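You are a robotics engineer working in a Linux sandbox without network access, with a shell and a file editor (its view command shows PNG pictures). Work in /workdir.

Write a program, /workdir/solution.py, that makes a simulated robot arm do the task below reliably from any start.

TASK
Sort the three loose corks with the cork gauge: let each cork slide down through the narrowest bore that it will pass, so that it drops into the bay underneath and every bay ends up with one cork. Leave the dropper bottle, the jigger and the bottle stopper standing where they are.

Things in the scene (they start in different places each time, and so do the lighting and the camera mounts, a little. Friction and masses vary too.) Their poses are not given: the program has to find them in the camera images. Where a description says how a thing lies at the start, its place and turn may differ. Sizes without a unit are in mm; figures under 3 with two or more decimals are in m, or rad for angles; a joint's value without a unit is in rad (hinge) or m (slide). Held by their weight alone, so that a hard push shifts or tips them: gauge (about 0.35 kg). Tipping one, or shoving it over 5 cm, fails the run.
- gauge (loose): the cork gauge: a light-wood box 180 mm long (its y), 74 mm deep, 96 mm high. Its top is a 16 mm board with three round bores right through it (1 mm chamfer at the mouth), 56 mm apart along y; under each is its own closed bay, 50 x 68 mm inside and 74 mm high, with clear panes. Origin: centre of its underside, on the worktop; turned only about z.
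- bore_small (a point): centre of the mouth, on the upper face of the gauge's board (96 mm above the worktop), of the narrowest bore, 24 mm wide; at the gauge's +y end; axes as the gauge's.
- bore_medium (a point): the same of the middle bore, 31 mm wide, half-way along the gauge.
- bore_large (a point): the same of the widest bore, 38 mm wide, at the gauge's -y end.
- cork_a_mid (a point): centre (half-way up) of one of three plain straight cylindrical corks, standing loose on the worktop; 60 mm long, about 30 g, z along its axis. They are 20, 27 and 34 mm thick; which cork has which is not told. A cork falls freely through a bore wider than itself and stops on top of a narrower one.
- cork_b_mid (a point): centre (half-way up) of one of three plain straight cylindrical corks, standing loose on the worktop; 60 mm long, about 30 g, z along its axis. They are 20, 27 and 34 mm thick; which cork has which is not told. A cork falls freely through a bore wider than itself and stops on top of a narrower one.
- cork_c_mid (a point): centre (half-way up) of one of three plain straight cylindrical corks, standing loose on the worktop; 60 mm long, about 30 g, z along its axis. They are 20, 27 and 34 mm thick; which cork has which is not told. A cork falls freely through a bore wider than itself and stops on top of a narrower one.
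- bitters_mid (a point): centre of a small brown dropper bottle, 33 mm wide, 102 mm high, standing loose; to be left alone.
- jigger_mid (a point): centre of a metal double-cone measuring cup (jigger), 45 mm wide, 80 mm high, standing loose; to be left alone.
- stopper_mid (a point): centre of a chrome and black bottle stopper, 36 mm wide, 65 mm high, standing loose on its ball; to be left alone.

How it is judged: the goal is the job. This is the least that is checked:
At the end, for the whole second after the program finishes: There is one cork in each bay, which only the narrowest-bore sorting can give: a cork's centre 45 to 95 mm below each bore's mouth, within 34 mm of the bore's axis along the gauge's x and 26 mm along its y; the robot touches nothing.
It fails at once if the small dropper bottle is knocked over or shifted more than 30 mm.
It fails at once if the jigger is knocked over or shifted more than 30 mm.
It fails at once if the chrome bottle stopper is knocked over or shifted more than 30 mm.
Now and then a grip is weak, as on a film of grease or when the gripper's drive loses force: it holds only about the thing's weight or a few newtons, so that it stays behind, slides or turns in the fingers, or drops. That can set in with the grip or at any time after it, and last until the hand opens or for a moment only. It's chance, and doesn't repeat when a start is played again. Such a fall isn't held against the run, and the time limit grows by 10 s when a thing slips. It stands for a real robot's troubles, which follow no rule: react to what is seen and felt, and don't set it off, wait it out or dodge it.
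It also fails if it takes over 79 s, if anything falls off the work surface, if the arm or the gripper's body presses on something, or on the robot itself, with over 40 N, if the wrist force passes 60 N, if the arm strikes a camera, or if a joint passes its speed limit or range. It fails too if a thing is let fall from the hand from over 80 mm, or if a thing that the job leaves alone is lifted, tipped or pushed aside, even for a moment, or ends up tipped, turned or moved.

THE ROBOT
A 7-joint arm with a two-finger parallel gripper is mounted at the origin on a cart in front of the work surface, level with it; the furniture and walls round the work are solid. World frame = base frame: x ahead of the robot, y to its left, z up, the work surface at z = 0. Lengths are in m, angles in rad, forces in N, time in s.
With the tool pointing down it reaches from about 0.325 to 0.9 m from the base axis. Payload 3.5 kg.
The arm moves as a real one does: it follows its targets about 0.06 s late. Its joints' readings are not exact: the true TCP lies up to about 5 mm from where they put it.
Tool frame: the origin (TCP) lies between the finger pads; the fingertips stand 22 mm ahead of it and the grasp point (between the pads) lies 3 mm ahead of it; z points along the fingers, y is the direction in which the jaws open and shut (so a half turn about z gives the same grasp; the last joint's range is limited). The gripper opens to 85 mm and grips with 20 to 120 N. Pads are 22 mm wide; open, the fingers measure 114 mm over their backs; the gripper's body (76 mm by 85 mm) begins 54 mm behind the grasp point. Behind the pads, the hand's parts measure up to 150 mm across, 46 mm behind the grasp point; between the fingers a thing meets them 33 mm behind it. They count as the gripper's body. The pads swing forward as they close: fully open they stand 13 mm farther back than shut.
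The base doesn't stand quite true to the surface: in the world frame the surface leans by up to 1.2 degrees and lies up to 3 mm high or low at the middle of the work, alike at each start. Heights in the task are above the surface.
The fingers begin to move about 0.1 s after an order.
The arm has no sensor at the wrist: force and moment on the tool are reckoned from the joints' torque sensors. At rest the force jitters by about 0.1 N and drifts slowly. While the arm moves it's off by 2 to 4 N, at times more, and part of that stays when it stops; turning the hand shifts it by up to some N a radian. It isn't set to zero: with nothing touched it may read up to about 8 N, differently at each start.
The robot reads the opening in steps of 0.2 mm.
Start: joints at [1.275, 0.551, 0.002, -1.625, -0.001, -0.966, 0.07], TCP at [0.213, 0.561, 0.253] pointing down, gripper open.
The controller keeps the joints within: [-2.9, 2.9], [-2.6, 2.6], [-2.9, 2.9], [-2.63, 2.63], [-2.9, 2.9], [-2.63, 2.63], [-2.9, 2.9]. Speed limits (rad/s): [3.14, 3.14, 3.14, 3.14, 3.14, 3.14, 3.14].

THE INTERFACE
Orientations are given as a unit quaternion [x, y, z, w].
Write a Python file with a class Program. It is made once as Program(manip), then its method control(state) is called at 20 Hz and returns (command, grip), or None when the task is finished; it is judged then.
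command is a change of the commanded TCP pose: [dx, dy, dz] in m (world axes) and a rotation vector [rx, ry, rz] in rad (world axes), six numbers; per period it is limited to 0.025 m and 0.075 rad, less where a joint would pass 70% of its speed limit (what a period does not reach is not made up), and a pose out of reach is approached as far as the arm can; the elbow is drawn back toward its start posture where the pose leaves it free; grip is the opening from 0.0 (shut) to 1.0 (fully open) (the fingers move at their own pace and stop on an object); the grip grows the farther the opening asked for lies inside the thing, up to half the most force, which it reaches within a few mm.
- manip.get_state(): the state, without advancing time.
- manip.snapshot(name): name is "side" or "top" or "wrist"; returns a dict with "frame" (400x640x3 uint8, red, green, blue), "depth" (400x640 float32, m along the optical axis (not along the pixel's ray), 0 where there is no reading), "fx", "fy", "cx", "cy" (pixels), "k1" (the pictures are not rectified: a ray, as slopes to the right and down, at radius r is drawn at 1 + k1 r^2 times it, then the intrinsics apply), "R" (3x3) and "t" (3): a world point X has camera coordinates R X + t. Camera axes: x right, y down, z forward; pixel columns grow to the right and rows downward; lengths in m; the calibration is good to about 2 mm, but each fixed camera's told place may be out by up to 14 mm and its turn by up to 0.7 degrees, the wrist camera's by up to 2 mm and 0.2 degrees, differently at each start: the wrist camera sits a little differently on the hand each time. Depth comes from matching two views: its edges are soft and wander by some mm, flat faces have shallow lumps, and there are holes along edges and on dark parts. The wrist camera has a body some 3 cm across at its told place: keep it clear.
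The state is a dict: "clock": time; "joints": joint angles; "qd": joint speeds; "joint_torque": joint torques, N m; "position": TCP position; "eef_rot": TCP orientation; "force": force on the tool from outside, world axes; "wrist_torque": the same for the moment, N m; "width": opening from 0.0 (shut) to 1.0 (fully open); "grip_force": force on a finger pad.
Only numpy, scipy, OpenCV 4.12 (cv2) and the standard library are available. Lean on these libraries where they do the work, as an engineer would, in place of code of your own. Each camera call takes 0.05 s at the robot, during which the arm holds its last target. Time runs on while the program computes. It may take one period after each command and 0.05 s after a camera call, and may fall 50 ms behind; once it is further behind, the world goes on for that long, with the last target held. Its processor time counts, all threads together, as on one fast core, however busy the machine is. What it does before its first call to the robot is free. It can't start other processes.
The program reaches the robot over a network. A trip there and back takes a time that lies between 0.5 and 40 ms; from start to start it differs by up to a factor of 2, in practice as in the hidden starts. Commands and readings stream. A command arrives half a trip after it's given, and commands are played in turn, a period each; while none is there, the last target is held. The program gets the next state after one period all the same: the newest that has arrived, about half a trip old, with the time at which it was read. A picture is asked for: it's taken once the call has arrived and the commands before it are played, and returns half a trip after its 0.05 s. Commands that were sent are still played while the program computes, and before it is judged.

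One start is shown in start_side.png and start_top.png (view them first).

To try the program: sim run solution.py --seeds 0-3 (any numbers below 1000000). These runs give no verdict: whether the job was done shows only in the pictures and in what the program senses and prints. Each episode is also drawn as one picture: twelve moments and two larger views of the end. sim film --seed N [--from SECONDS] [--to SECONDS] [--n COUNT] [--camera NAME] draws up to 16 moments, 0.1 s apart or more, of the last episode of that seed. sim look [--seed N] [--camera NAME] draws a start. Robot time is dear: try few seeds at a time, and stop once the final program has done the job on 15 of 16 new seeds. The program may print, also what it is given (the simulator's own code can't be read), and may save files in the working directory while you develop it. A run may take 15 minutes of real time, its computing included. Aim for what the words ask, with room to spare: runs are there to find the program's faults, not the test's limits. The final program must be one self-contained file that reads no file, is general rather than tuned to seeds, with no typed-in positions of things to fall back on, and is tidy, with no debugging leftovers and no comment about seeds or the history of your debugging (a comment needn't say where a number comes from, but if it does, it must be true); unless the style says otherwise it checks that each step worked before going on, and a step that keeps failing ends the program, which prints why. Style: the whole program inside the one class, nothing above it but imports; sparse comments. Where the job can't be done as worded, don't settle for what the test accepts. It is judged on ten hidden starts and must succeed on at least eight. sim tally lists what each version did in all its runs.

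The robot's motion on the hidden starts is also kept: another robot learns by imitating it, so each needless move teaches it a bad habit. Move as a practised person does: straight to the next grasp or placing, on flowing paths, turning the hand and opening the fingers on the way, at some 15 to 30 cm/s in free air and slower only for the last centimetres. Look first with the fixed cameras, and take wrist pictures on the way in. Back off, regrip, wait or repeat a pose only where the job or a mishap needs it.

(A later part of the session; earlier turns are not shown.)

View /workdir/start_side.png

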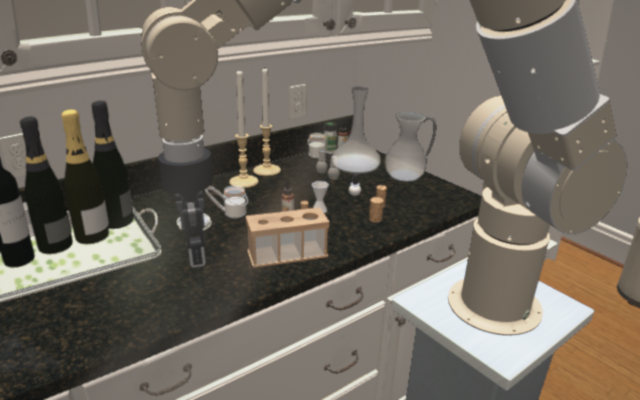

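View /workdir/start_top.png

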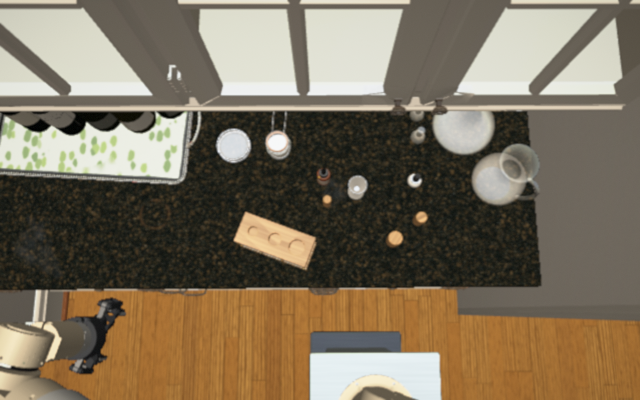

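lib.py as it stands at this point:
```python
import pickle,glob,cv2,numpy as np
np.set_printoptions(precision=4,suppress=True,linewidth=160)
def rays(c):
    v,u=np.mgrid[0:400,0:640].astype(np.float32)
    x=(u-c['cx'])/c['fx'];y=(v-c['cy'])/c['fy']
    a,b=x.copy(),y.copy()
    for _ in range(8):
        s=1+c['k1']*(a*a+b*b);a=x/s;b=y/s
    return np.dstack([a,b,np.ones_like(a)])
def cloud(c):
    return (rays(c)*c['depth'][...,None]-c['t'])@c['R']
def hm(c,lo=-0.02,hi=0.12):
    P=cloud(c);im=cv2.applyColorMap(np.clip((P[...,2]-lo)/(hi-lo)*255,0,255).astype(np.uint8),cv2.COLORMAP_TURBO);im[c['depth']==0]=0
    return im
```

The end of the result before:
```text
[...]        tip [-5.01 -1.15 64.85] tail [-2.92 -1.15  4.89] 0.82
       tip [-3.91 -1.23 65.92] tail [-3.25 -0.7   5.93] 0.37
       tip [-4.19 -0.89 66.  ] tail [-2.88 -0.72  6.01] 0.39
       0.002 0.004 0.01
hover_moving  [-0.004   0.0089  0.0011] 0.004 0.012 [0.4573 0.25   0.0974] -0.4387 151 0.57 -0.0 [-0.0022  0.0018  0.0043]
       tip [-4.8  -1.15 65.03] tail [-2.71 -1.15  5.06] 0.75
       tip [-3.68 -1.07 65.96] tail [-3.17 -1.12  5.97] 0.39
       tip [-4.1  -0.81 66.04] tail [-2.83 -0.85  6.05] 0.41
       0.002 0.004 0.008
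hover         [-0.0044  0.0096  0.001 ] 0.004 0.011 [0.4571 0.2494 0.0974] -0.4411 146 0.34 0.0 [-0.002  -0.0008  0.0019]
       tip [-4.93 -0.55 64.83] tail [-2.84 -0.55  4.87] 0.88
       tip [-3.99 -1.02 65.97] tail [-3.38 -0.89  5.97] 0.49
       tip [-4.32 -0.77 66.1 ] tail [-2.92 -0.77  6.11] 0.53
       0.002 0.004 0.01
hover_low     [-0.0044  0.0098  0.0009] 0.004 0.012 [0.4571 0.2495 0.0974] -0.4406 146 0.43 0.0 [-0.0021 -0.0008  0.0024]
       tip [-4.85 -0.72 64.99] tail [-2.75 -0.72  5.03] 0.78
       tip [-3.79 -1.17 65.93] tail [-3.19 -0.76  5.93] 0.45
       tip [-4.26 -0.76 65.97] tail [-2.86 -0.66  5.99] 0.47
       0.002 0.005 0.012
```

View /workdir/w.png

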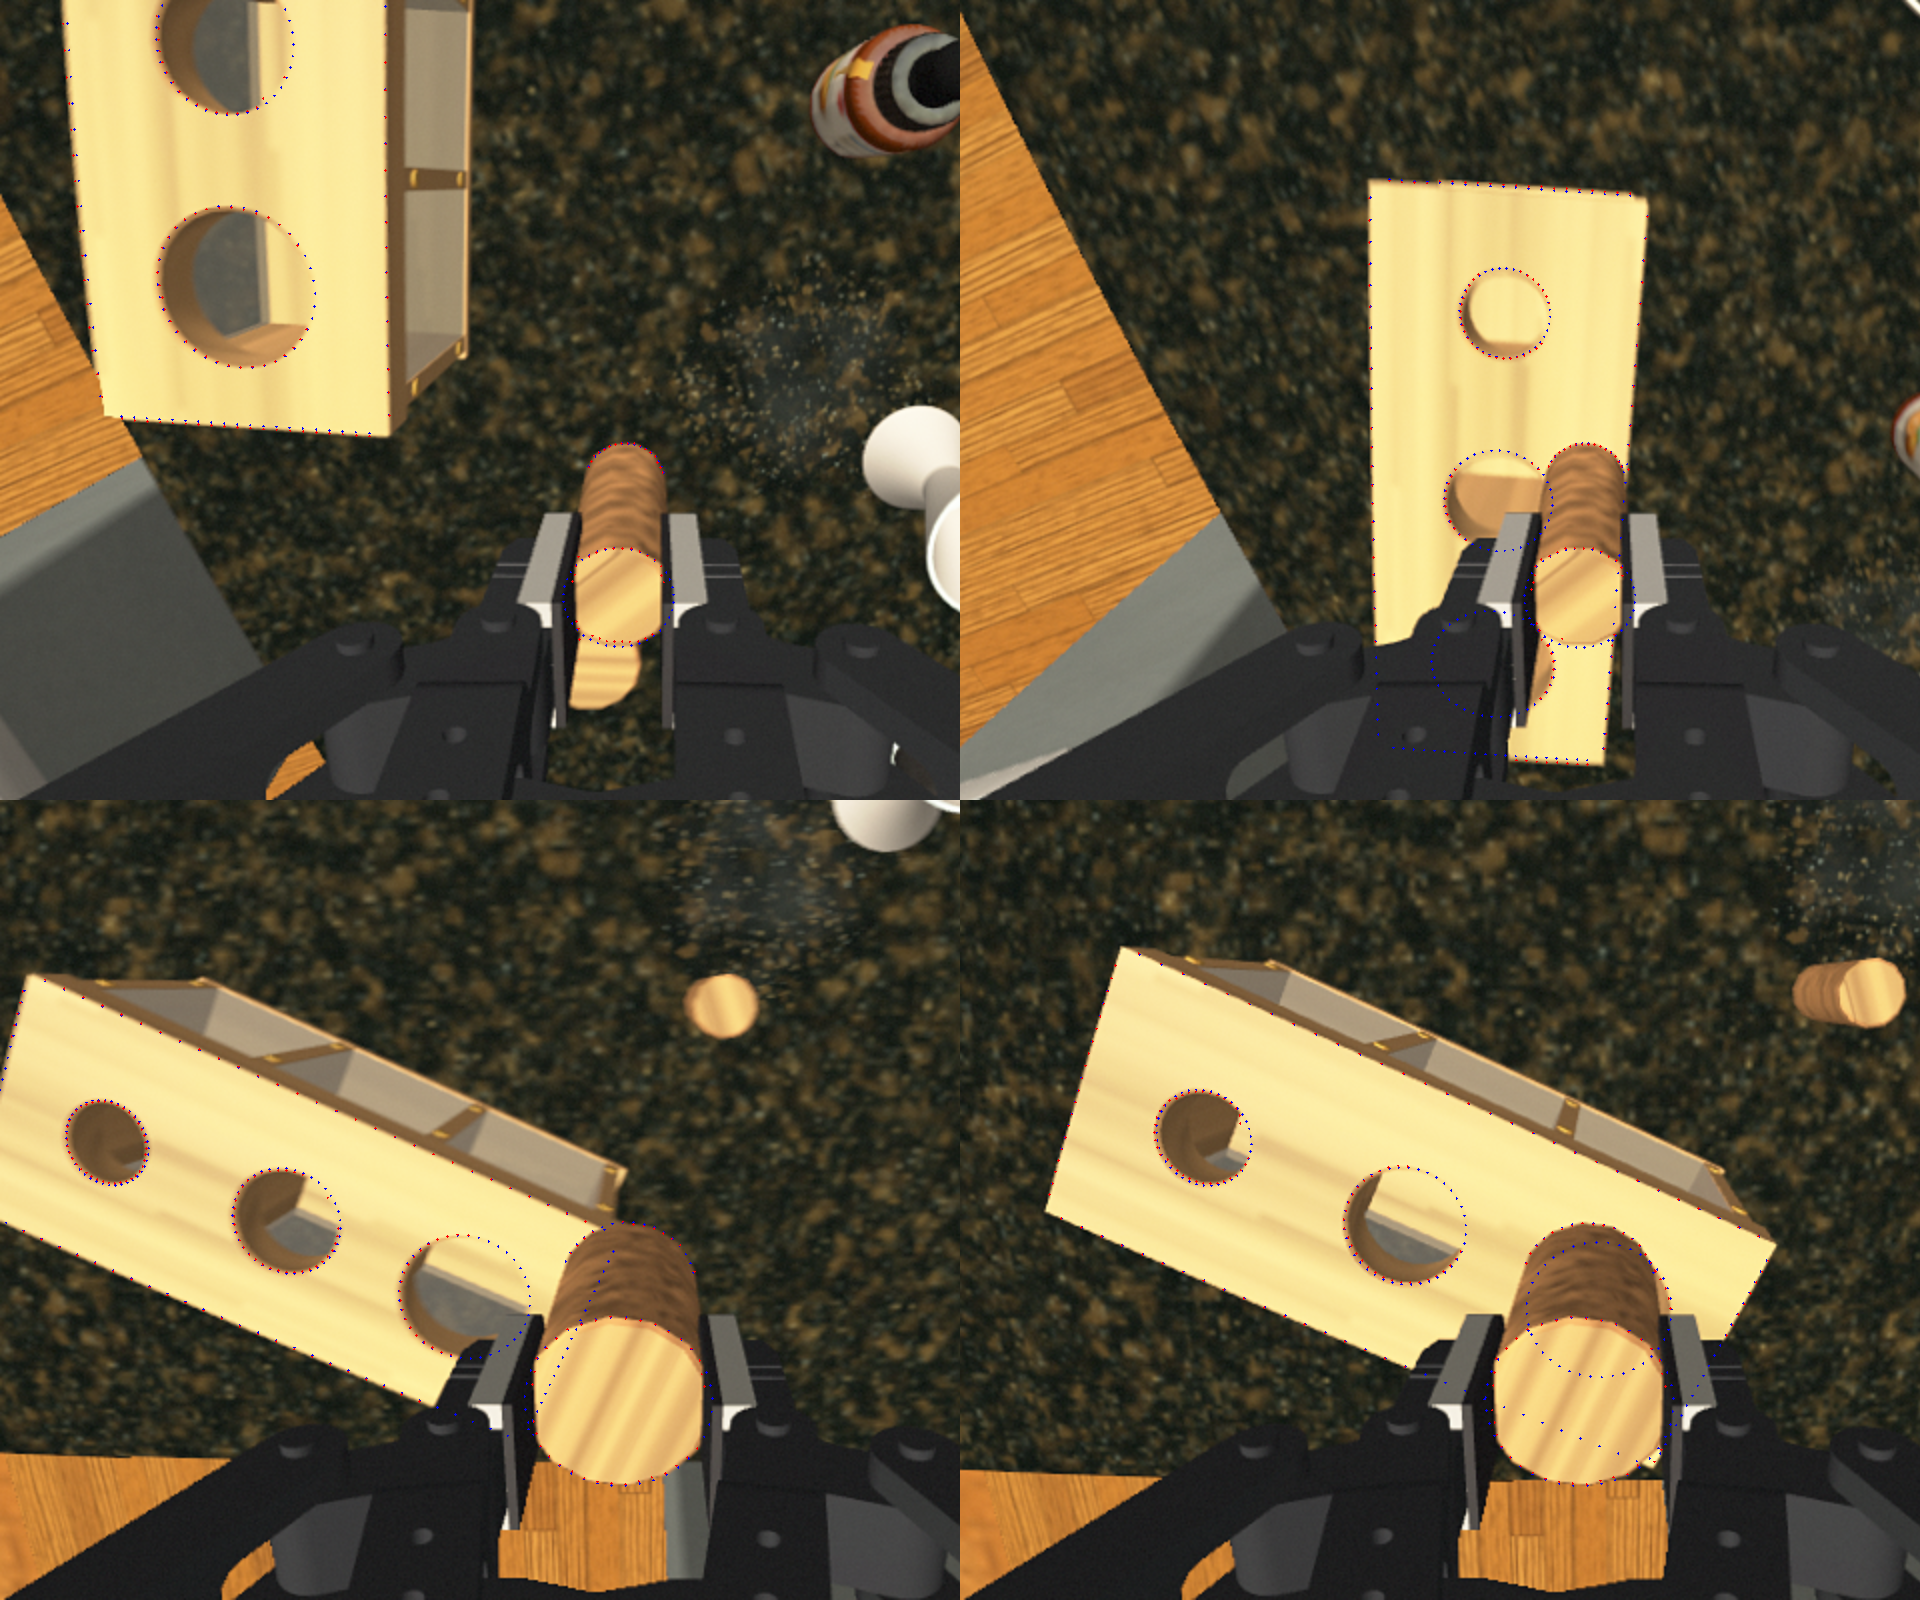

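```bash
cd /workdir; cat > solution.py <<'E'
from collections import deque
from types import SimpleNamespace

import cv2
import numpy as np
from scipy import ndimage
from scipy.optimize import least_squares
from scipy.spatial import cKDTree
from scipy.spatial.transform import Rotation


class Program:
    """Sorts three corks through the bores of the cork gauge.

    A pose is [x, y, z, yaw, pitch, roll] of the TCP; all angles zero is the hand pointing down
    with its camera ahead. A cork's axis runs from its tail (held) to its tip (enters the bore).
    """

    RADII = (0.010, 0.0135, 0.017)
    HALF = 0.030                                                # half a cork's length
    BORES = ((0.056, 0.012), (0.0, 0.0155), (-0.056, 0.019))    # place along the gauge, radius
    BOARD = (0.037, 0.090, 0.096)                               # half depth, half length, height
    START_TCP = (0.213, 0.561, 0.253)
    STROKE = 0.085
    SQUEEZE = 0.0047        # a firmly held cork reads this much thinner than it is
    FINGERTIPS = np.array([(-0.011, 0, 0.022), (0.011, 0, 0.022)])
    WRIST = 0.31            # from the TCP back to the wrist joint
    PERIOD = 0.05
    SMOOTHING = np.array([1, 2, 3, 3, 3, 2, 1]) / 15
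    FAST, NEAR, CREEP, TURN = 0.28, 0.14, 0.025, 1.1
    MAX_MISHAPS = 6

    class Mishap(Exception):
        pass

    def __init__(self, manip):
        self.manip = manip
        self.rays = {}
        self.path = []
        self.opening = self.STROKE
        self.grip_width = None
        self.corks = []
        self.empty = {0, 1, 2}
        self.over_bore = None
        self.registered = False
        self.script = self.job()

    def control(self, state):
        self.state = state
        try:
            next(self.script)
        except StopIteration:
            return None
        return self.advance(), self.opening / self.STROKE

    # ---- the job

    def job(self):
        self.start_motion()
        if not self.survey():
            print("Stopped: the top camera does not show the gauge and three corks.")
            return
        mishaps, lost_track = 0, False
        while self.empty:
            try:
                if lost_track:
                    yield from self.find_again()
                    lost_track = False
                elif self.corks:
                    yield from self.sort_next()
                else:
                    print("Stopped: a cork is nowhere to be seen, and its bay is not known to be filled.")
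                    break
            except self.Mishap as mishap:
                print(f"{self.state['clock']:.1f} s: {mishap}")
                mishaps, lost_track = mishaps + 1, True
                if mishaps > self.MAX_MISHAPS:
                    print(f"Stopped after {mishaps} mishaps, the last being: {mishap}")
                    break
        else:
            print("All three corks went down their bores.")
        yield from self.wait(len(self.SMOOTHING))

    def sort_next(self):
        plans = [(self.plan_grasp(cork), cork) for cork in self.corks]
        grasp, cork = min(plans, key=lambda plan: plan[0].cost)
        grasp, cork = yield from self.approach(grasp, cork)
        yield from self.grip(grasp, cork)
        if grasp.direct:
            yield from self.insert(cork)
        else:
            yield from self.lay_down(grasp, cork)

    def approach(self, grasp, cork):
        self.opening = grasp.opening
        if not self.registered:
            above = np.r_[grasp.pose[:2], 0.17, grasp.pose[3:]]
            self.path = [(above, self.FAST)]
            while np.linalg.norm(self.goal[:2] - above[:2]) > 0.12:
                yield
            grasp.pose[:2] += self.register(self.look("wrist"))
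        for _ in range(4):
            self.route(grasp.pose, self.FINGERTIPS, 0.05)
            yield from self.follow()
            seen = self.find_corks(self.look("wrist"), near=cork.centre)
            if not seen:
                raise self.Mishap("the cork is not where it was")
            moved = np.linalg.norm(seen[0].centre - cork.centre)
            vars(cork).update(vars(seen[0]))
            planned, grasp = grasp, self.plan_grasp(cork, grasp)
            self.opening = grasp.opening
            if moved < 0.012 and abs(grasp.pose - planned.pose)[3:].max() < 0.15:
                return grasp, cork
        raise self.Mishap("the cork does not come to rest")

    def grip(self, grasp, cork):
        if grasp.clearance < 0:
            raise self.Mishap("there is no room for the fingers round the cork")
        self.path = [(self.raised(grasp.pose, min(self.goal[2] - grasp.pose[2], 0.045)), self.NEAR),
                     (self.raised(grasp.pose, 0.012), self.NEAR), (grasp.pose, 0.08)]
        yield from self.follow(force_limit=12, within=0.004)
        self.opening = max(grasp.span - 0.014, 0.004)
        for _ in range(20):
            before = self.width()
            yield
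            if self.state["grip_force"] > 15 and before - self.width() < 0.001:
                break
        else:
            raise self.Mishap("the grip is empty or weak")
        if grasp.span < 2 * self.HALF:
            thickness = self.width() + self.SQUEEZE
            cork.size = int(np.argmin(abs(2 * np.array(self.RADII) - thickness)))
            if cork.size not in self.empty or abs(2 * self.RADII[cork.size] - thickness) > 0.004:
                raise self.Mishap("the opening fits none of the corks that are left")
        self.grip_width = self.width()
        self.corks.remove(cork)
        tool = self.rotation(grasp.pose).as_matrix()
        self.held = SimpleNamespace(centre=(cork.centre - grasp.pose[:3]) @ tool, axis=grasp.axis @ tool)

    def insert(self, cork):
        size = cork.size
        rise, misses = 0.03, 0
        while True:
            yaw = self.insertion_yaw(size)
            angle = self.held_angle()
            self.route(self.pose_over_bore(size, yaw, 0.026), self.lowest_points(size), 0.004, rise)
            self.path.append((self.pose_over_bore(size, yaw, 0.021), 0.04))
            yield from self.follow(within=0.002 if abs(angle) > 0.2 else None)
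            pic = self.look("wrist")
            self.over_bore = size
            self.measure_held(pic, size)
            gauge_seen = self.update_gauge(pic)
            rise = 0.0
            if abs(self.held_angle()) > 1.0:
                yield from self.lay_down(None, cork)
                return
            if gauge_seen and abs(self.held_angle() - angle) < 0.1 and (yield from self.lower_into_bore(size, yaw)):
                break
            misses += 1
            if misses == 4:
                yield from self.lay_down(None, cork)
                raise self.Mishap("the cork does not go into its bore")
        yield from self.release(2 * self.RADII[size])
        self.path = [(self.raised(self.goal, 0.045), 0.2)]
        yield from self.follow()
        yield
        pic = self.look("wrist")
        if self.stands_proud(pic, size):
            raise self.Mishap("the cork did not drop through")
        self.empty.remove(size)
        self.over_bore = None

    def lower_into_bore(self, size, yaw):
        tip = self.held.centre + self.HALF * self.held.axis
        depth = min(((tip - self.FINGERTIPS) @ self.held.axis).min() - 0.005, 0.034)
        self.path = [(self.pose_over_bore(size, yaw, height), speed) for height, speed in
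                     ((0.019, 0.06), (0.007, 0.06), (-0.003, self.CREEP), (-depth, 0.09))]
        try:
            yield from self.follow(force_limit=8, within=0.003)
        except self.Mishap as mishap:
            if self.grip_width is None:
                raise
            print(f"{self.state['clock']:.1f} s: {mishap}")
            return False
        return True

    def lay_down(self, grasp, cork):
        """Lays the cork on a free spot, turned so that a leaning hand can take it by one end."""
        radius = self.RADII[cork.size]
        pitch = grasp.pose[4] if grasp else self.held_angle() - np.copysign(np.pi / 2, self.held_angle())
        along = self.rotation([0, 0, 0, 0, pitch, 0]).apply(self.held.axis)
        spot = self.free_spot()
        yaws = self.azimuth(spot) + np.pi / 2 - np.arctan2(along[1], along[0]) + np.pi * np.arange(-2, 3)
        yaws = yaws[abs(yaws - self.azimuth(spot)) < 2.0]
        pose = np.array([0, 0, 0, yaws[abs(yaws - self.goal[3]).argmin()], pitch, 0])
        tool = self.rotation(pose)
        ground = self.plane @ np.r_[spot, 1]
        pose[:3] = np.r_[spot, ground + radius + 0.001] - tool.apply(self.held.centre)
        pose[2] = max(pose[2], ground + 0.003 - tool.apply(self.FINGERTIPS)[:, 2].min())
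        self.over_bore = None
        self.route(pose, self.lowest_points(cork.size), 0.03, 0.03)
        self.path += [(self.raised(pose, 0.01), self.NEAR), (pose, self.CREEP)]
        yield from self.follow(within=0.002)
        yield from self.release(self.grip_width + self.SQUEEZE)
        cork.centre, cork.axis = pose[:3] + tool.apply(self.held.centre), tool.apply(self.held.axis)
        cork.support = ground
        self.corks.append(cork)

    def release(self, thickness):
        self.grip_width = None
        self.opening = min(thickness + 0.016, self.STROKE)
        for _ in range(20):
            yield
            if self.width() > thickness + 0.001:
                return
        raise self.Mishap("the fingers do not open")

    def find_again(self):
        """Finds the loose corks anew: from above the mishap, or else with the top camera."""
        self.grip_width = None
        self.opening = min(max(self.width() + 0.016, 0.05), self.STROKE)
        yield from self.wait(4)
        lookout = np.r_[min(self.goal[0], 0.48), self.goal[1], 0.19, self.goal[3], 0, 0]
        self.route(lookout, self.FINGERTIPS, 0, 0.04)
        yield from self.follow(within=0.005)
        pic = self.look("wrist")
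        self.update_gauge(pic, 0.03)
        seen = [cork for cork in self.find_corks(pic) if cork.size in self.empty]
        self.corks = seen + [old for old in self.corks if all(old.size != cork.size for cork in seen)]
        size, self.over_bore = self.over_bore, None
        missing = size is not None and all(cork.size != size for cork in self.corks)
        if missing and self.seen_in_bay(pic, size):
            self.empty.remove(size)
        elif len(self.corks) < len(self.empty):
            self.route(self.home, self.FINGERTIPS, 0)
            yield from self.follow(within=0.02)
            self.corks = self.find_corks(self.look("top"))
            if missing and len(self.corks) < len(self.empty):
                self.empty.remove(size)

    # ---- planning

    def plan_grasp(self, cork, planned=None):
        """The cheapest grasp with room round it; a planned one is kept while it still has room."""
        obstacles = self.obstacles(skip=cork)
        thickness = 2 * self.RADII[cork.size]
        azimuth = self.azimuth(cork.centre)
        lean = np.arccos(min(abs(cork.axis[2]), 1))
        down = -np.copysign(1, cork.axis[2]) * cork.axis
        if lean < 0.2:
            yaws = [planned.pose[3]] if planned else self.goal[3] + np.radians(np.arange(-180, 180, 15))
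            options = [(down, yaw, 0.0, thickness, True, 0.0) for yaw in yaws]
            if cork.centre[0] > self.overhead_edge - 0.07:
                options += [(down, azimuth + turn, -0.35, thickness, True, 1.0) for turn in (-0.7, 0, 0.7)]
        else:
            options = []
            for axis in (down, -down) if lean > 1.3 else (down,):
                yaw = np.arctan2(axis[1], axis[0])
                if abs(np.sin(yaw - azimuth)) > 0.7 or lean < 0.8:
                    options.append((axis, yaw, -lean / 2, thickness, True, 0.0))
                if lean < 0.8:
                    options.append((axis, yaw + np.pi, 0.0, thickness, True, 0.5))
                for pitch in (0.0, -0.4, 0.4) if lean > 1.3 else (0.0,):
                    options.append((axis, yaw, pitch, thickness, lean < 0.8, 3 + abs(pitch)))
                    if lean > 1.3:
                        options.append((axis, yaw + np.pi / 2, 1.3 * pitch, 2 * self.HALF, False, 4 + abs(pitch)))
        reach = 0.13 if all(option[2] == 0 for option in options) else 0.3
        columns = self.columns(obstacles[np.linalg.norm(obstacles[:, :2] - cork.centre[:2], axis=1) < reach])
        best = None
        for axis, yaw, pitch, span, direct, cost in options:
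            yaw = azimuth + (yaw - azimuth + np.pi) % (2 * np.pi) - np.pi
            pose = np.array([0, 0, 0, yaw, pitch, 0])
            tool = self.rotation(pose).as_matrix()
            pose[:3] = cork.centre - (0.016 * axis if direct else 0) - 0.010 * tool[:, 2]
            pose[2] = max(pose[2], cork.support + 0.003 - (self.FINGERTIPS @ tool[2]).min())
            opening = span + 0.018
            clearance = self.clearance(columns, pose, opening)
            cost += 0.4 * abs(yaw - self.goal[3]) + 2 * max(abs(yaw - azimuth) - 1.6, 0) + 100 * (abs(yaw - azimuth) > 2.5)
            cost += 120 * max(0.02 - clearance, 0) + 50 * (clearance < 0.002)
            cost += np.linalg.norm(pose[:2] - self.goal[:2])
            if best is None or cost < best.cost:
                best = SimpleNamespace(pose=pose, axis=axis, span=span, opening=opening, direct=direct,
                                       clearance=clearance, cost=cost)
        if planned and best.clearance < 0.002:
            return self.plan_grasp(cork)
        return best

    def obstacles(self, skip=None):
        """Points on the upper sides of everything that stands on the worktop."""
        a, b, _ = self.BOARD
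        x, y = np.meshgrid(np.linspace(-a, a, 9), np.linspace(-b, b, 21))
        parts = [self.clutter, self.gauge.centre + np.c_[x.ravel(), y.ravel()] @ self.gauge.frame[:, :2].T]
        for cork in self.corks:
            if cork is not skip:
                parts.append(cork.centre + self.cylinder(cork.axis, self.RADII[cork.size]))
        return np.vstack(parts)

    def cylinder(self, axis, radius):
        across = np.linalg.svd(axis[None])[2][1:]
        turn = np.linspace(0, 2 * np.pi, 10, endpoint=False)
        ring = radius * np.c_[np.cos(turn), np.sin(turn)] @ across
        return np.vstack([ring + k * self.HALF * axis for k in np.linspace(-1, 1, 5)])

    @staticmethod
    def columns(tops):
        points = np.vstack([tops - (0, 0, drop) for drop in np.arange(0, 0.1, 0.02)])
        return points[points[:, 2] > 0]

    def clearance(self, columns, pose, opening):
        tool = self.rotation(pose).as_matrix()
        local = (columns - pose[:3]) @ tool
        boxes = ((0, 0.012, opening / 2 + 0.015, 0.022),    # middle and half size in x, half size in y, front
                 (0, 0.019, opening / 2 + 0.024, -0.014),
                 (0, 0.020, 0.062 + 0.15 * opening, -0.032),
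                 (0, 0.038, 0.043, -0.050),
                 (0.07, 0.018, 0.022, -0.100))
        wrist = pose[:3] - self.WRIST * tool[:, 2]
        gaps = [self.overhead.query([wrist, wrist + (0, 0, 0.08)])[0].min() - 0.05]
        for middle, half_x, half_y, front in boxes if len(local) else ():
            out = np.array([abs(local[:, 0] - middle) - half_x, abs(local[:, 1]) - half_y, local[:, 2] - front])
            gaps.append((np.linalg.norm(np.maximum(out, 0), axis=0) + np.minimum(out.max(0), 0)).min())
        return min(gaps)

    def route(self, pose, lowest, above, rise=0.0):
        """Sets a path that arches over everything on the way and ends straight above the pose."""
        start = self.goal
        share = np.linspace(0, 1, 21)
        line = start + share[:, None] * (pose - start)
        hang = -min(self.rotation(end).apply(lowest)[:, 2].min() for end in (start, pose))
        slope = 1.0 if max(abs(start[4]), abs(pose[4])) > 0.2 else 1.8
        tops = self.obstacles()
        gap = np.hypot(line[:, :1] - tops[:, 0], line[:, 1:2] - tops[:, 1])
        line[:, 2] = (tops[:, 2] - slope * np.maximum(gap - 0.042, 0)).max(1) + 0.022 + hang
        line[0, 2] = max(line[0, 2], start[2] + rise)
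        line[-1, 2] = max(line[-1, 2], pose[2] + above)
        corners, k = [line[0]], 0
        while k < len(line) - 1:
            k += 1 + np.argmax((line[k + 1:, 2] - line[k, 2]) / (share[k + 1:] - share[k]))
            corners.append(line[k])
        last = corners[-1] - corners[-2]
        brake = corners[-1] - last * min(0.03 / (np.linalg.norm(last[:3]) + 1e-9), 1)
        self.path = [(corner, self.FAST) for corner in corners[:-1] + [brake]] + [(corners[-1], 0.18)]
        self.path[0] = (corners[0], 0.2)

    def lowest_points(self, size):
        return np.vstack([self.FINGERTIPS, self.held.centre + self.cylinder(self.held.axis, self.RADII[size])])

    def held_angle(self):
        return np.arctan2(self.held.axis[0], self.held.axis[2])

    def mouth(self, size):
        return self.gauge.centre + self.BORES[size][0] * self.gauge.frame[:, 1]

    def insertion_yaw(self, size):
        """Keeps the hand's turn, except that a leaning hand leans across the arm's reach."""
        azimuth = self.azimuth(self.mouth(size))
        turn = self.goal[3] - azimuth
        if abs(self.held_angle()) < 0.2:
            return azimuth + np.clip(turn, -2.0, 2.0)
        return azimuth + np.copysign(np.pi / 2, turn)

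    def pose_over_bore(self, size, yaw, height):
        """The pose that has the held cork on the bore's axis, its tip this high above the mouth."""
        up = self.gauge.frame[:, 2]
        tool = self.rotation([0, 0, 0, yaw, self.held_angle(), 0])
        tool = Rotation.from_rotvec(np.cross(tool.apply(self.held.axis), -up)) * tool
        angles = (tool * Rotation.from_euler("x", np.pi)).as_euler("ZYX")
        angles[0] += 2 * np.pi * round((yaw - angles[0]) / (2 * np.pi))
        return np.r_[self.mouth(size) + (height + self.HALF) * up - tool.apply(self.held.centre), angles]

    def free_spot(self):
        x, y = np.mgrid[self.front_edge + 0.09:self.overhead_edge - 0.1:0.015, -0.15:0.45:0.015]
        spots = np.c_[x.ravel(), y.ravel()]
        room = cKDTree(self.obstacles()[:, :2]).query(spots)[0]
        return spots[np.argmax(np.minimum(room, 0.12) - 0.1 * np.linalg.norm(spots - self.goal[:2], axis=1))]

    @staticmethod
    def azimuth(point):
        return np.arctan2(point[1], point[0])

    # ---- motion

    def start_motion(self):
        ahead = Rotation.from_quat(self.state["eef_rot"]).apply([1, 0, 0])
        self.home = np.r_[self.START_TCP, self.azimuth(ahead), 0, 0]
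        self.goal = self.home.copy()
        self.trail = deque([self.goal] * len(self.SMOOTHING), len(self.SMOOTHING))
        self.sent = self.goal.copy()
        self.resting = 0

    @staticmethod
    def rotation(pose):
        return Rotation.from_euler("ZYX", [pose[3], pose[4], pose[5] + np.pi])

    @staticmethod
    def raised(pose, height):
        return pose + (0, 0, height, 0, 0, 0)

    def width(self):
        return self.state["width"] * self.STROKE

    def advance(self):
        """Moves the goal along the path for one period and returns the smoothed step."""
        left = self.PERIOD
        while self.path and left > 0:
            pose, speed = self.path[0]
            step = pose - self.goal
            duration = max(np.linalg.norm(step[:3]) / speed, np.linalg.norm(step[3:]) / self.TURN)
            if duration <= left:
                self.path.pop(0)
            self.goal = pose.copy() if duration <= left else self.goal + step * left / duration
            left -= duration
        self.trail.append(self.goal)
        target = self.SMOOTHING @ np.array(self.trail)
        self.resting = self.resting + 1 if np.allclose(target, self.sent, rtol=0, atol=1e-6) else 0
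        origin, facing, gain = self.sent[:3], self.rotation(self.sent), 1.0
        if self.resting > 2:
            # At rest, make up whatever the controller has cut from earlier steps.
            origin, facing, gain = self.state["position"], Rotation.from_quat(self.state["eef_rot"]), 0.2
        self.sent = target
        return gain * np.r_[target[:3] - origin, (self.rotation(target) * facing.inv()).as_rotvec()]

    def follow(self, force_limit=None, within=None):
        """Runs until the path is used up or, given a tolerance, until the hand is at its end."""
        forces = deque([self.state["force"][2]], 8)
        late = 0
        while self.path or (within and np.linalg.norm(self.state["position"] - self.goal[:3]) > within):
            yield
            if self.grip_width and self.width() < self.grip_width - 0.004:
                self.path, self.grip_width = [], None
                raise self.Mishap("the cork slipped out of the fingers")
            if force_limit and self.state["force"][2] - np.median(forces) > force_limit:
                self.path, self.goal = [], self.sent.copy()
                self.goal[2] = self.state["position"][2] + 0.003
                self.trail.extend([self.goal] * len(self.trail))
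                raise self.Mishap("the hand met something on the way down")
            forces.append(self.state["force"][2])
            late = 0 if self.path else late + 1
            if late > 40:
                raise self.Mishap("the arm does not reach its pose")

    @staticmethod
    def wait(periods):
        for _ in range(periods):
            yield

    # ---- seeing

    def look(self, name):
        pic = SimpleNamespace(**self.manip.snapshot(name), name=name)
        step = 2 if name == "wrist" else 1
        if name not in self.rays:
            v, u = np.mgrid[0:400:step, 0:640:step].astype(np.float32)
            matrix = np.array([[pic.fx, 0, pic.cx], [0, pic.fy, pic.cy], [0, 0, 1]])
            slopes = cv2.undistortPoints(np.dstack([u, v]).reshape(-1, 1, 2), matrix, np.array([pic.k1, 0, 0, 0]))
            self.rays[name] = np.dstack([slopes.reshape(*u.shape, 2), np.ones_like(u)])
        depth = pic.depth[::step, ::step]
        valid = depth > 0
        pic.eye = -pic.R.T @ pic.t
        pic.points = (self.rays[name] * depth[..., None])[valid] @ pic.R + pic.eye
        hsv = cv2.cvtColor(pic.frame[::step, ::step], cv2.COLOR_RGB2HSV)
        pic.woody = cv2.inRange(hsv, (6, 75, 45), (28, 220, 255))[valid] > 0
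        pic.plane = self.fit_plane(pic.points[::13])
        pic.height = pic.points[:, 2] - pic.points[:, :2] @ pic.plane[:2] - pic.plane[2]
        if name == "top" and self.registered:
            pic.points = np.c_[pic.points[:, :2] + self.top_shift, pic.height]
            pic.points[:, 2] += pic.points[:, :2] @ self.plane[:2] + self.plane[2]
        return pic

    @staticmethod
    def fit_plane(points):
        points = points[(abs(points[:, 2]) < 0.04) & (points[:, 0] > 0.25)]
        if len(points) < 50:
            return np.zeros(3)
        design = np.c_[points[:, :2], np.ones(len(points))]
        plane = np.array([0, 0, np.median(points[:, 2])])
        for band in (0.015, 0.008, 0.004, 0.003):
            near = abs(design @ plane - points[:, 2]) < band
            plane = np.linalg.lstsq(design[near], points[near, 2], rcond=None)[0]
        return plane

    @staticmethod
    def clusters(points, cell, least=1):
        """Index arrays of the groups of points that hang together as seen from above."""
        if len(points) == 0:
            return []
        cells = tuple(((points[:, :2] - points[:, :2].min(0)) / cell).astype(int).T)
        counts = np.zeros((cells[0].max() + 1, cells[1].max() + 1), int)
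        np.add.at(counts, cells, 1)
        labels = ndimage.label(counts >= least, np.ones((3, 3)))[0][cells]
        return [np.flatnonzero(labels == k) for k in np.flatnonzero(np.bincount(labels) >= 20) if k]

    def survey(self):
        """Maps the worktop from the top camera and notes where the wrist camera sits on the hand."""
        wrist = self.look("wrist")
        tool = Rotation.from_quat(self.state["eef_rot"]).as_matrix()
        self.mount = (wrist.R @ tool, (wrist.eye - self.state["position"]) @ tool)
        pic = self.look("top")
        self.plane = np.zeros(3)
        pic.points[:, 2] = pic.height
        x, y, height = pic.points.T
        self.front_edge = np.percentile(x[(abs(height) < 0.005) & (x > 0.25)], 0.5)
        work = (x > self.front_edge) & (np.hypot(x, y) < 0.9)
        overhead = pic.points[work & (height > 0.4) & (height < 0.7) & (x > self.front_edge + 0.15)][::5]
        self.overhead = cKDTree(np.vstack([overhead, (1, 0, 1)]))
        self.overhead_edge = np.percentile(self.overhead.data[:, 0], 2)

        a, b, h = self.BOARD
        self.gauge = None
        level = pic.points[work & pic.woody & (abs(height - h) < 0.01)]
        for group in self.clusters(level, 0.005):
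            centre, sides, angle = cv2.minAreaRect(level[group, :2].astype(np.float32))
            if abs(max(sides) - 2 * b) < 0.02 and abs(min(sides) - 2 * a) < 0.02:
                frame = self.board_frame(np.radians(angle + (90 if sides[0] > sides[1] else 0)), np.array([0, 0, 1]))
                along = (level[group, :2] - centre) @ frame[:2, 1]
                wood = [(abs(along - place) < 0.02).sum() for place, _ in self.BORES]
                frame[:, :2] *= 1 if wood[0] > wood[2] else -1
                self.gauge = SimpleNamespace(centre=np.r_[centre, h], frame=frame)
        if self.gauge is None:
            return False

        self.clutter = np.zeros((0, 3))
        self.corks = [cork for cork in self.find_corks(pic) if cork.axis[2] == -1]
        if len(self.corks) != 3:
            return False
        for size, cork in enumerate(sorted(self.corks, key=lambda cork: cork.radius)):
            cork.size = size
        standing = pic.points[work & (height > 0.018) & (height < 0.3)]
        self.skyline = standing[standing[:, 2] > 0.03, :2]
        other = ~self.in_footprint(standing, 0.012)
        for cork in self.corks:
            other &= np.linalg.norm(standing[:, :2] - cork.centre[:2], axis=1) > self.RADII[cork.size] + 0.009
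        standing = standing[other]
        standing = standing[np.argsort(-standing[:, 2])]
        standing = standing[np.unique(np.round(standing[:, :2] / 0.005) @ (1000, 1), return_index=True)[1]]
        gap, nearest = cKDTree(standing[:, :2]).query(standing[:, :2], 9)
        standing[:, 2] = np.where(gap < 0.008, standing[nearest, 2], 0).max(1) + 0.006
        self.clutter = standing[(gap < 0.008).sum(1) > 2]
        return True

    def register(self, pic):
        """Shifts the top camera's map onto what the wrist camera sees."""
        seen = pic.points[(pic.height > 0.03) & (pic.height < 0.11), :2]
        if len(seen) < 100:
            raise self.Mishap("the wrist camera sees too little to place the map")
        seen = seen[np.unique(np.round(seen / 0.008) @ (1000, 1), return_index=True)[1]]
        tree = cKDTree(self.skyline)
        shift = np.zeros(2)
        for spacing, steps, thinning in ((0.01, 3, 3), (0.003, 2, 2)):
            shifts = shift + spacing * np.mgrid[-steps:steps + 1, -steps:steps + 1].reshape(2, -1).T
            gaps = tree.query(seen[::thinning] - shifts[:, None], distance_upper_bound=0.012)[0]
            shift = shifts[np.minimum(gaps, 0.012).mean(1).argmin()]
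        self.top_shift, self.plane, self.registered = shift, pic.plane, True
        for points in [self.clutter, self.gauge.centre] + [cork.centre for cork in self.corks]:
            points[..., :2] += shift
            points[..., 2] += points[..., :2] @ pic.plane[:2] + pic.plane[2]
        self.overhead = cKDTree(self.overhead.data + np.r_[shift, 0])
        self.overhead_edge += shift[0]
        self.front_edge += shift[0]
        self.update_gauge(pic)
        return shift

    def in_footprint(self, points, margin):
        local = (points - self.gauge.centre) @ self.gauge.frame
        return (abs(local[..., :2]) < np.array(self.BOARD[:2]) + margin).all(-1)

    def find_corks(self, pic, near=None):
        """The loose corks on the worktop or on the gauge; given a place, the nearest one first."""
        keep = pic.woody & (pic.height > 0.008) & (pic.height < 0.17) & (pic.points[:, 0] > self.front_edge - 0.01)
        points, height = pic.points[keep], pic.height[keep]
        keep = np.hypot(points[:, 0], points[:, 1]) < 0.8 if near is None else (abs(points - near) < 0.06).all(1)
        coarse = pic.name == "top"
        keep &= ~self.in_footprint(points, 0.008 if coarse else 0.004) | (height > self.BOARD[2] + (0.009 if coarse else 0.004))
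        points, height = points[keep], height[keep]
        corks = []
        for group in self.clusters(points, 0.004, 1 if coarse else 2):
            cork = self.fit_loose_cork(pic, points[group], height[group])
            if cork and not (np.linalg.norm(self.clutter[:, :2] - cork.centre[:2], axis=1) < 0.006).any():
                corks.append(cork)
        if near is not None:
            corks.sort(key=lambda cork: np.linalg.norm(cork.centre - near))
        return corks

    def fit_loose_cork(self, pic, points, height):
        coarse = pic.name == "top"
        top = np.percentile(height, 90)
        floor = self.BOARD[2] if top > self.BOARD[2] and self.in_footprint(points.mean(0), 0.005) else 0
        support = np.median(points[:, 2] - height) + floor
        cap = points[height > top - (0.012 if coarse else 0.002)]
        spread = 2 * np.sqrt(abs(np.linalg.eigvalsh(np.cov(cap[:, :2].T))))
        if abs(top - floor - 2 * self.HALF) < 0.006 and spread[0] > max(0.7 * spread[1], 0.006) and spread[1] < 0.022:
            centre = np.r_[cap[:, :2].mean(0), support + self.HALF]
            cork = SimpleNamespace(centre=centre, axis=np.array([0, 0, -1.0]), radius=spread.mean())
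        else:
            turn, lean = np.meshgrid(np.radians(np.arange(0, 360, 15)), np.radians((90,) if coarse else (90, 72, 54, 36, 18)))
            axes = np.c_[(np.sin(lean) * np.cos(turn)).ravel(), (np.sin(lean) * np.sin(turn)).ravel(), -np.cos(lean).ravel()]
            cork = self.fit_cylinder(points, pic.eye, axes, self.RADII)
            if cork.miss > (0.0025 if coarse else 0.0013) or np.ptp(points @ cork.axis) < 0.025 or top - floor > 0.07:
                return None
        cork.size = int(np.argmin(abs(np.array(self.RADII) - cork.radius)))
        cork.support = support
        return cork

    def surface_distance(self, points, centre, axis, radius):
        offset = points - centre
        along = (offset * axis).sum(-1)
        across = np.sqrt(np.maximum((offset ** 2).sum(-1) - along ** 2, 0))
        return np.maximum(across - radius, abs(along) - self.HALF)

    def fit_cylinder(self, points, eye, axes, radii):
        """Tries each axis and radius on the points of a cork, then refines the best."""
        points = points[::len(points) // 250 + 1]
        view = eye - points.mean(0)
        axes = axes * np.where(axes @ view > 0, -1, 1)[:, None]
        side = np.cross(axes, view)
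        side /= np.linalg.norm(side, axis=1, keepdims=True)
        front = np.cross(side, axes)
        u, v, w = axes @ points.T, front @ points.T, side @ points.T
        u0 = np.percentile(u, 4, axis=1) + self.HALF
        w0 = np.percentile(w, (5, 95), axis=1).mean(0)
        trials = []
        for radius in radii:
            v0 = np.percentile(v - np.sqrt(np.maximum(radius ** 2 - (w - w0[:, None]) ** 2, 0)), 80, axis=1)
            centres = u0[:, None] * axes + v0[:, None] * front + w0[:, None] * side
            miss = np.minimum(abs(self.surface_distance(points, centres[:, None], axes[:, None], radius)), 0.004).mean(1)
            k = miss.argmin()
            trials.append((miss[k], radius, centres[k], np.array([axes[k], side[k], front[k]])))
        _, radius, centre, frame = min(trials, key=lambda trial: trial[0])

        def axis(p):
            return np.r_[1, p[3:]] @ frame / np.linalg.norm(np.r_[1, p[3:]])

        fit = least_squares(lambda p: 1000 * self.surface_distance(points, centre + p[:3], axis(p), 0.98 * radius),
                            np.zeros(5), loss="cauchy", f_scale=0.6, x_scale=(0.001,) * 3 + (0.03,) * 2, max_nfev=12, xtol=1e-2)
        return SimpleNamespace(centre=centre + fit.x[:3], axis=axis(fit.x), radius=radius,
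                               miss=np.minimum(abs(fit.fun), 4).mean() / 1000)

    def measure_held(self, pic, size):
        """Finds the cork in the tool frame; the pads keep its axis in the plane between them."""
        tool = pic.R.T @ self.mount[0]
        local = (pic.points[pic.woody & (pic.height > self.BOARD[2] + 0.003)] - pic.eye) @ tool + self.mount[1]
        local = local[(abs(local[:, 1]) < self.RADII[size] + 0.003) & (np.hypot(local[:, 0], local[:, 2] - 0.01) < 0.075)]
        angles = np.radians(np.arange(-90, 90, 4))
        axes = np.c_[np.sin(angles), 0 * angles, np.cos(angles)]
        cork = self.fit_cylinder(local, self.mount[1], axes, [self.RADII[size]]) if len(local) > 100 else None
        if cork is None or cork.miss > 0.0015:
            return False
        axis = cork.axis * (1, 0, 1) * np.sign(cork.axis @ (cork.centre - (0, 0, 0.005)))
        self.held = SimpleNamespace(centre=cork.centre, axis=axis / np.linalg.norm(axis))
        return True

    def near_bore(self, pic, size, radius):
        """Heights above the mouth of the points seen within a radius of a bore's axis."""
        local = (pic.points[pic.woody] - self.mouth(size)) @ self.gauge.frame
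        return local[np.hypot(local[:, 0], local[:, 1]) < radius, 2]

    def stands_proud(self, pic, size):
        return (self.near_bore(pic, size, 0.7 * self.RADII[size]) > -0.01).sum() > 30

    def seen_in_bay(self, pic, size):
        return (abs(self.near_bore(pic, size, self.BORES[size][1] + 0.003) + 0.032) < 0.007).sum() > 25

    @staticmethod
    def project(pic, points):
        cam = points @ pic.R.T + pic.t
        slopes = cam[..., :2] / np.maximum(cam[..., 2:], 0.01)
        slopes = slopes * (1 + pic.k1 * np.minimum((slopes ** 2).sum(-1, keepdims=True), 2))
        return slopes * (pic.fx, pic.fy) + (pic.cx, pic.cy), cam[..., 2]

    @staticmethod
    def sample(image, pixels, mode=cv2.INTER_NEAREST):
        return cv2.remap(image, pixels.astype(np.float32), None, mode)

    @staticmethod
    def board_frame(yaw, up):
        y = np.cross(up, [np.cos(yaw), np.sin(yaw), 0])
        y /= np.linalg.norm(y)
        return np.c_[np.cross(y, up), y, up]

    def find_edges(self, pic, grey, points, outward, span):
        """For outline points that are in view: the nearby bright-to-dark edge and its normal."""
        pixels, depth = self.project(pic, points)
        normal = self.project(pic, points + 0.001 * outward)[0] - pixels
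        normal /= np.linalg.norm(normal, axis=1, keepdims=True) + 1e-9
        offsets = np.arange(-span - 1, span + 1.1, 0.5)
        lines = pixels[:, None] + offsets[:, None] * normal[:, None]
        profile = self.sample(grey, lines, cv2.INTER_LINEAR)
        fall = profile[:, :-4] - profile[:, 4:]
        peak = fall.max(1)
        by_peak = abs(np.arange(fall.shape[1]) - fall.argmax(1)[:, None]) <= 3
        weight = np.maximum(fall - 0.7 * peak[:, None], 0) * by_peak
        shift = weight @ offsets[2:-2] / (weight.sum(1) + 1e-9)
        seen = self.sample(pic.depth, lines)
        hidden = ((seen > 0) & (seen < depth[:, None] - 0.02)).any(1)
        inside = ((pixels > span + 2) & (pixels < np.array([638, 398]) - span)).all(1)
        good = inside & ~hidden & (peak > 18)
        return good, (pixels + shift[:, None] * normal)[good], normal[good]

    def update_gauge(self, pic, reach=0.012):
        """Places the board roughly by depth, then finely by its outline and the rims of its bores."""
        a, b, h = self.BOARD
        up = np.r_[-self.plane[:2], 1] / np.linalg.norm(np.r_[self.plane[:2], 1])
        yaw = self.azimuth(self.gauge.frame[:, 0])
        frame = self.board_frame(yaw, up)
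        local = (pic.points[abs(pic.height - h) < 0.006] - self.gauge.centre) @ frame
        local = local[(abs(local[:, 0]) < a) & (abs(local[:, 1]) < b)]
        if len(local) < 500:
            return False
        centre = self.gauge.centre + up * np.median(local[:, 2])

        cell = 0.002
        n = round(reach / cell)
        x, y = np.mgrid[-23 - n:24 + n, -50 - n:51 + n] * cell
        pixels, depth = self.project(pic, centre + np.dstack([x, y]) @ frame[:, :2].T)
        seen = self.sample(pic.depth, pixels)
        evidence = (abs(seen - depth) < 0.005).astype(np.float32) - (seen > depth + 0.008)
        board = (abs(x) < a) & (abs(y) < b)
        for along, radius in self.BORES:
            board &= np.hypot(x, y - along) > radius
        score = cv2.matchTemplate(evidence, (2 * board[n:-n, n:-n] - 1).astype(np.float32), cv2.TM_CCORR)
        centre = centre + frame[:, :2] @ ((np.array(np.unravel_index(score.argmax(), score.shape)) - n) * cell)

        turn = np.linspace(0, 2 * np.pi, 40, endpoint=False)
        ring = np.c_[np.cos(turn), np.sin(turn), 0 * turn]
        model = [ring * (radius + 0.0005) + (0, along, -0.0005) for along, radius in self.BORES]
        outward = [-ring] * 3
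        for side in (-1, 1):
            model += [np.linspace((side * a, 0.005 - b, 0), (side * a, b - 0.005, 0), 30),
                      np.linspace((0.005 - a, side * b, 0), (a - 0.005, side * b, 0), 20)]
            outward += [np.tile((side, 0, 0), (30, 1)), np.tile((0, side, 0), (20, 1))]
        model, outward = np.vstack(model), np.vstack(outward) @ frame.T
        grey = cv2.GaussianBlur(pic.frame[..., 1].astype(np.float32), (3, 3), 0.7)

        def place(p, points):
            return centre + frame[:, :2] @ p[:2] + points @ self.board_frame(yaw + p[2], up).T

        p = np.zeros(3)
        for span in (8, 3):
            good, found, normal = self.find_edges(pic, grey, place(p, model), outward, span)
            if good.sum() < 40:
                return False
            fit = least_squares(lambda q: ((self.project(pic, place(q, model[good]))[0] - found) * normal).sum(1),
                                p, loss="soft_l1", f_scale=0.5, x_scale=(0.001, 0.001, 0.01), max_nfev=12, xtol=1e-3)
            p = fit.x
        if np.median(abs(fit.fun)) > 1.3:
            return False
        self.gauge = SimpleNamespace(centre=place(p, np.zeros(3)), frame=self.board_frame(yaw + p[2], up))
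        return True
E
cat > v.py <<'E'
from lib import *
import time,solution
class M:
    def snapshot(s,n):return s.d[n]
for f in sorted(glob.glob('data/p*.pkl')):
    m=M();m.d=pickle.load(open(f,'rb'));S=solution.Program(m);S.state=m.d['st'];S.start_motion()
    t=time.process_time();ok=S.survey();t1=time.process_time()
    print(f,ok,round(t1-t,3),S.gauge.centre,S.gauge.frame[:2,1],len(S.clutter),round(S.front_edge,3),round(S.overhead_edge,3))
    for c in S.corks:
        t=time.process_time();g=S.plan_grasp(c);print('   ',c.centre,round(c.radius,4),c.size,g.pose,round(g.clearance,4),round(g.cost,2),round(time.process_time()-t,3))
    C=S.clutter
    print('    ',[(C[g].mean(0)[:2].round(2).tolist(),C[g,2].max().round(3).item()) for g in S.clusters(C,.007)])
E
OMP_NUM_THREADS=1 OPENBLAS_NUM_THREADS=1 python3 v.py
```

```text
data/p0_14139.pkl False 0.104 [0.4427 0.2952 0.096 ] [0.5012 0.8653] 0 0.322 0.613
    [0.4682 0.0944 0.03  ] 0.0126 1 [ 0.4682  0.0944  0.056  -0.363   0.      0.    ] 0.02 1.16 0.004
    [0.5134 0.0634 0.03  ] 0.0154 2 [ 0.5134  0.0634  0.056  -0.363   0.      0.    ] 0.0231 1.21 0.004
     []
data/p1_19735.pkl False 0.075 [0.4656 0.2491 0.096 ] [0.44  0.898] 0 0.327 0.55
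    [0.4654 0.0558 0.03  ] 0.0138 1 [0.4654 0.0558 0.056  1.2079 0.     0.    ] 0.0508 0.56 0.004
    [ 0.4666 -0.0665  0.03  ] 0.0109 0 [ 0.4666 -0.0665  0.056   1.2079  0.      0.    ] 0.0781 0.68 0.004
    [0.5234 0.1219 0.03  ] 0.0089 0 [ 0.5234  0.1219  0.056  -0.1011  0.      0.    ] 0.0227 1.06 0.006
    [0.6094 0.1769 0.03  ] 0.0133 1 [ 0.6075  0.174   0.0554  0.9825 -0.35    0.    ] 0.0391 1.64 0.005
     []
data/p2_19792.pkl False 0.069 [0.3965 0.3084 0.096 ] [0.1538 0.9881] 0 0.316 0.565
    [0.4529 0.1062 0.03  ] 0.0094 0 [0.4529 0.1062 0.056  1.2078 0.     0.    ] 0.048 0.51 0.004
    [0.4648 0.0164 0.03  ] 0.0123 1 [0.4648 0.0164 0.056  1.2078 0.     0.    ] 0.052 0.6 0.004
    [ 0.4831 -0.136   0.03  ] 0.0156 2 [ 0.4831 -0.136   0.056   1.2078  0.      0.    ] 0.0815 0.75 0.002
    [0.5699 0.1304 0.03  ] 0.016 2 [ 0.5679  0.1277  0.0554  0.925  -0.35    0.    ] 0.0491 1.67 0.005
     []
data/p3_19999.pkl False 0.084 [0.4959 0.3557 0.096 ] [-0.1068  0.9943] 0 0.307 0.544
    [0.4347 0.0621 0.03  ] 0.0152 1 [0.4347 0.0621 0.056  1.2078 0.     0.    ] 0.1154 0.55 0.002
    [ 0.4711 -0.111   0.03  ] 0.0113 0 [ 0.4711 -0.111   0.056   1.2078  0.      0.    ] 0.0784 0.72 0.002
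     []
data/p4_20021.pkl False 0.071 [0.4558 0.2624 0.096 ] [0.4506 0.8927] 0 0.307 0.54
    [0.4556 0.0671 0.03  ] 0.0144 1 [0.4556 0.0671 0.056  0.6843 0.     0.    ] 0.0228 0.76 0.005
    [ 0.4766 -0.119   0.03  ] 0.0128 1 [ 0.4766 -0.119   0.056   1.2079  0.      0.    ] 0.0738 0.73 0.006
    [0.5261 0.0578 0.03  ] 0.0079 0 [0.5261 0.0578 0.056  0.6843 0.     0.    ] 0.0203 0.8 0.007
    [0.5653 0.1541 0.03  ] 0.0162 2 [ 0.5633  0.1513  0.0554  0.9661 -0.35    0.    ] 0.035 1.64 0.007
     []
data/p5_24690.pkl True 0.083 [0.4539 0.3514 0.096 ] [0.3224 0.9466] 1834 0.315 0.532
    [0.4247 0.0522 0.03  ] 0.0146 2 [0.4247 0.0522 0.056  0.4225 0.     0.    ] 0.0194 0.94 0.005
    [ 0.4384 -0.0334  0.03  ] 0.009 0 [ 0.4384 -0.0334  0.056   1.2079  0.      0.    ] 0.0413 0.64 0.005
    [0.482  0.0441 0.03  ] 0.0126 1 [0.482  0.0441 0.056  0.1607 0.     0.    ] 0.0219 1.0 0.008
     [([0.56, -0.36], 0.306), ([0.56, 0.06], 0.079), ([0.59, -0.09], 0.07), ([0.59, 0.16], 0.102), ([0.7, -0.24], 0.199), ([0.68, 0.24], 0.09), ([0.69, -0.12], 0.089), ([0.73, 0.45], 0.075)]
data/p6_24692.pkl True 0.074 [0.5012 0.2325 0.096 ] [0.2363 0.9717] 1830 0.313 0.535
    [ 0.488  -0.1285  0.03  ] 0.0127 0 [ 0.488  -0.1285  0.056  -0.6248  0.      0.    ] 0.01 2.68 0.011
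    [ 0.5166 -0.0244  0.03  ] 0.0152 2 [ 0.5166 -0.0244  0.056  -0.1012  0.      0.    ] 0.0116 2.19 0.01
    [0.5833 0.1601 0.03  ] 0.0146 1 [0.5833 0.1601 0.056  1.2078 0.     0.    ] -0.0137 54.59 0.007
     [([0.57, -0.36], 0.306), ([0.47, 0.09], 0.083), ([0.54, 0.05], 0.068), ([0.55, -0.09], 0.07), ([0.67, 0.24], 0.238), ([0.7, -0.25], 0.298), ([0.7, -0.12], 0.089), ([0.73, 0.45], 0.245)]
data/p7_24766.pkl True 0.086 [0.466  0.3644 0.096 ] [0.3264 0.9452] 1775 0.315 0.539
    [ 0.4068 -0.1217  0.03  ] 0.0155 1 [ 0.4068 -0.1217  0.056  -1.1484  0.      0.    ] 0.009 2.97 0.005
    [ 0.5085 -0.0453  0.03  ] 0.0118 0 [ 0.5085 -0.0453  0.056  -0.6248  0.      0.    ] 0.0076 2.9 0.011
    [0.602 0.14  0.03 ] 0.0161 2 [ 0.5989  0.1415  0.0554 -0.4716 -0.35    0.    ] 0.0125 3.14 0.008
     [([0.55, -0.43], 0.306), ([0.45, 0.15], 0.07), ([0.57, -0.31], 0.216), ([0.58, -0.09], 0.069), ([0.59, -0.03], 0.079), ([0.68, 0.24], 0.301), ([0.7, -0.23], 0.249), ([0.7, -0.12], 0.271), ([0.72, 0.45], 0.047), ([0.76, 0.1], 0.071)]
```

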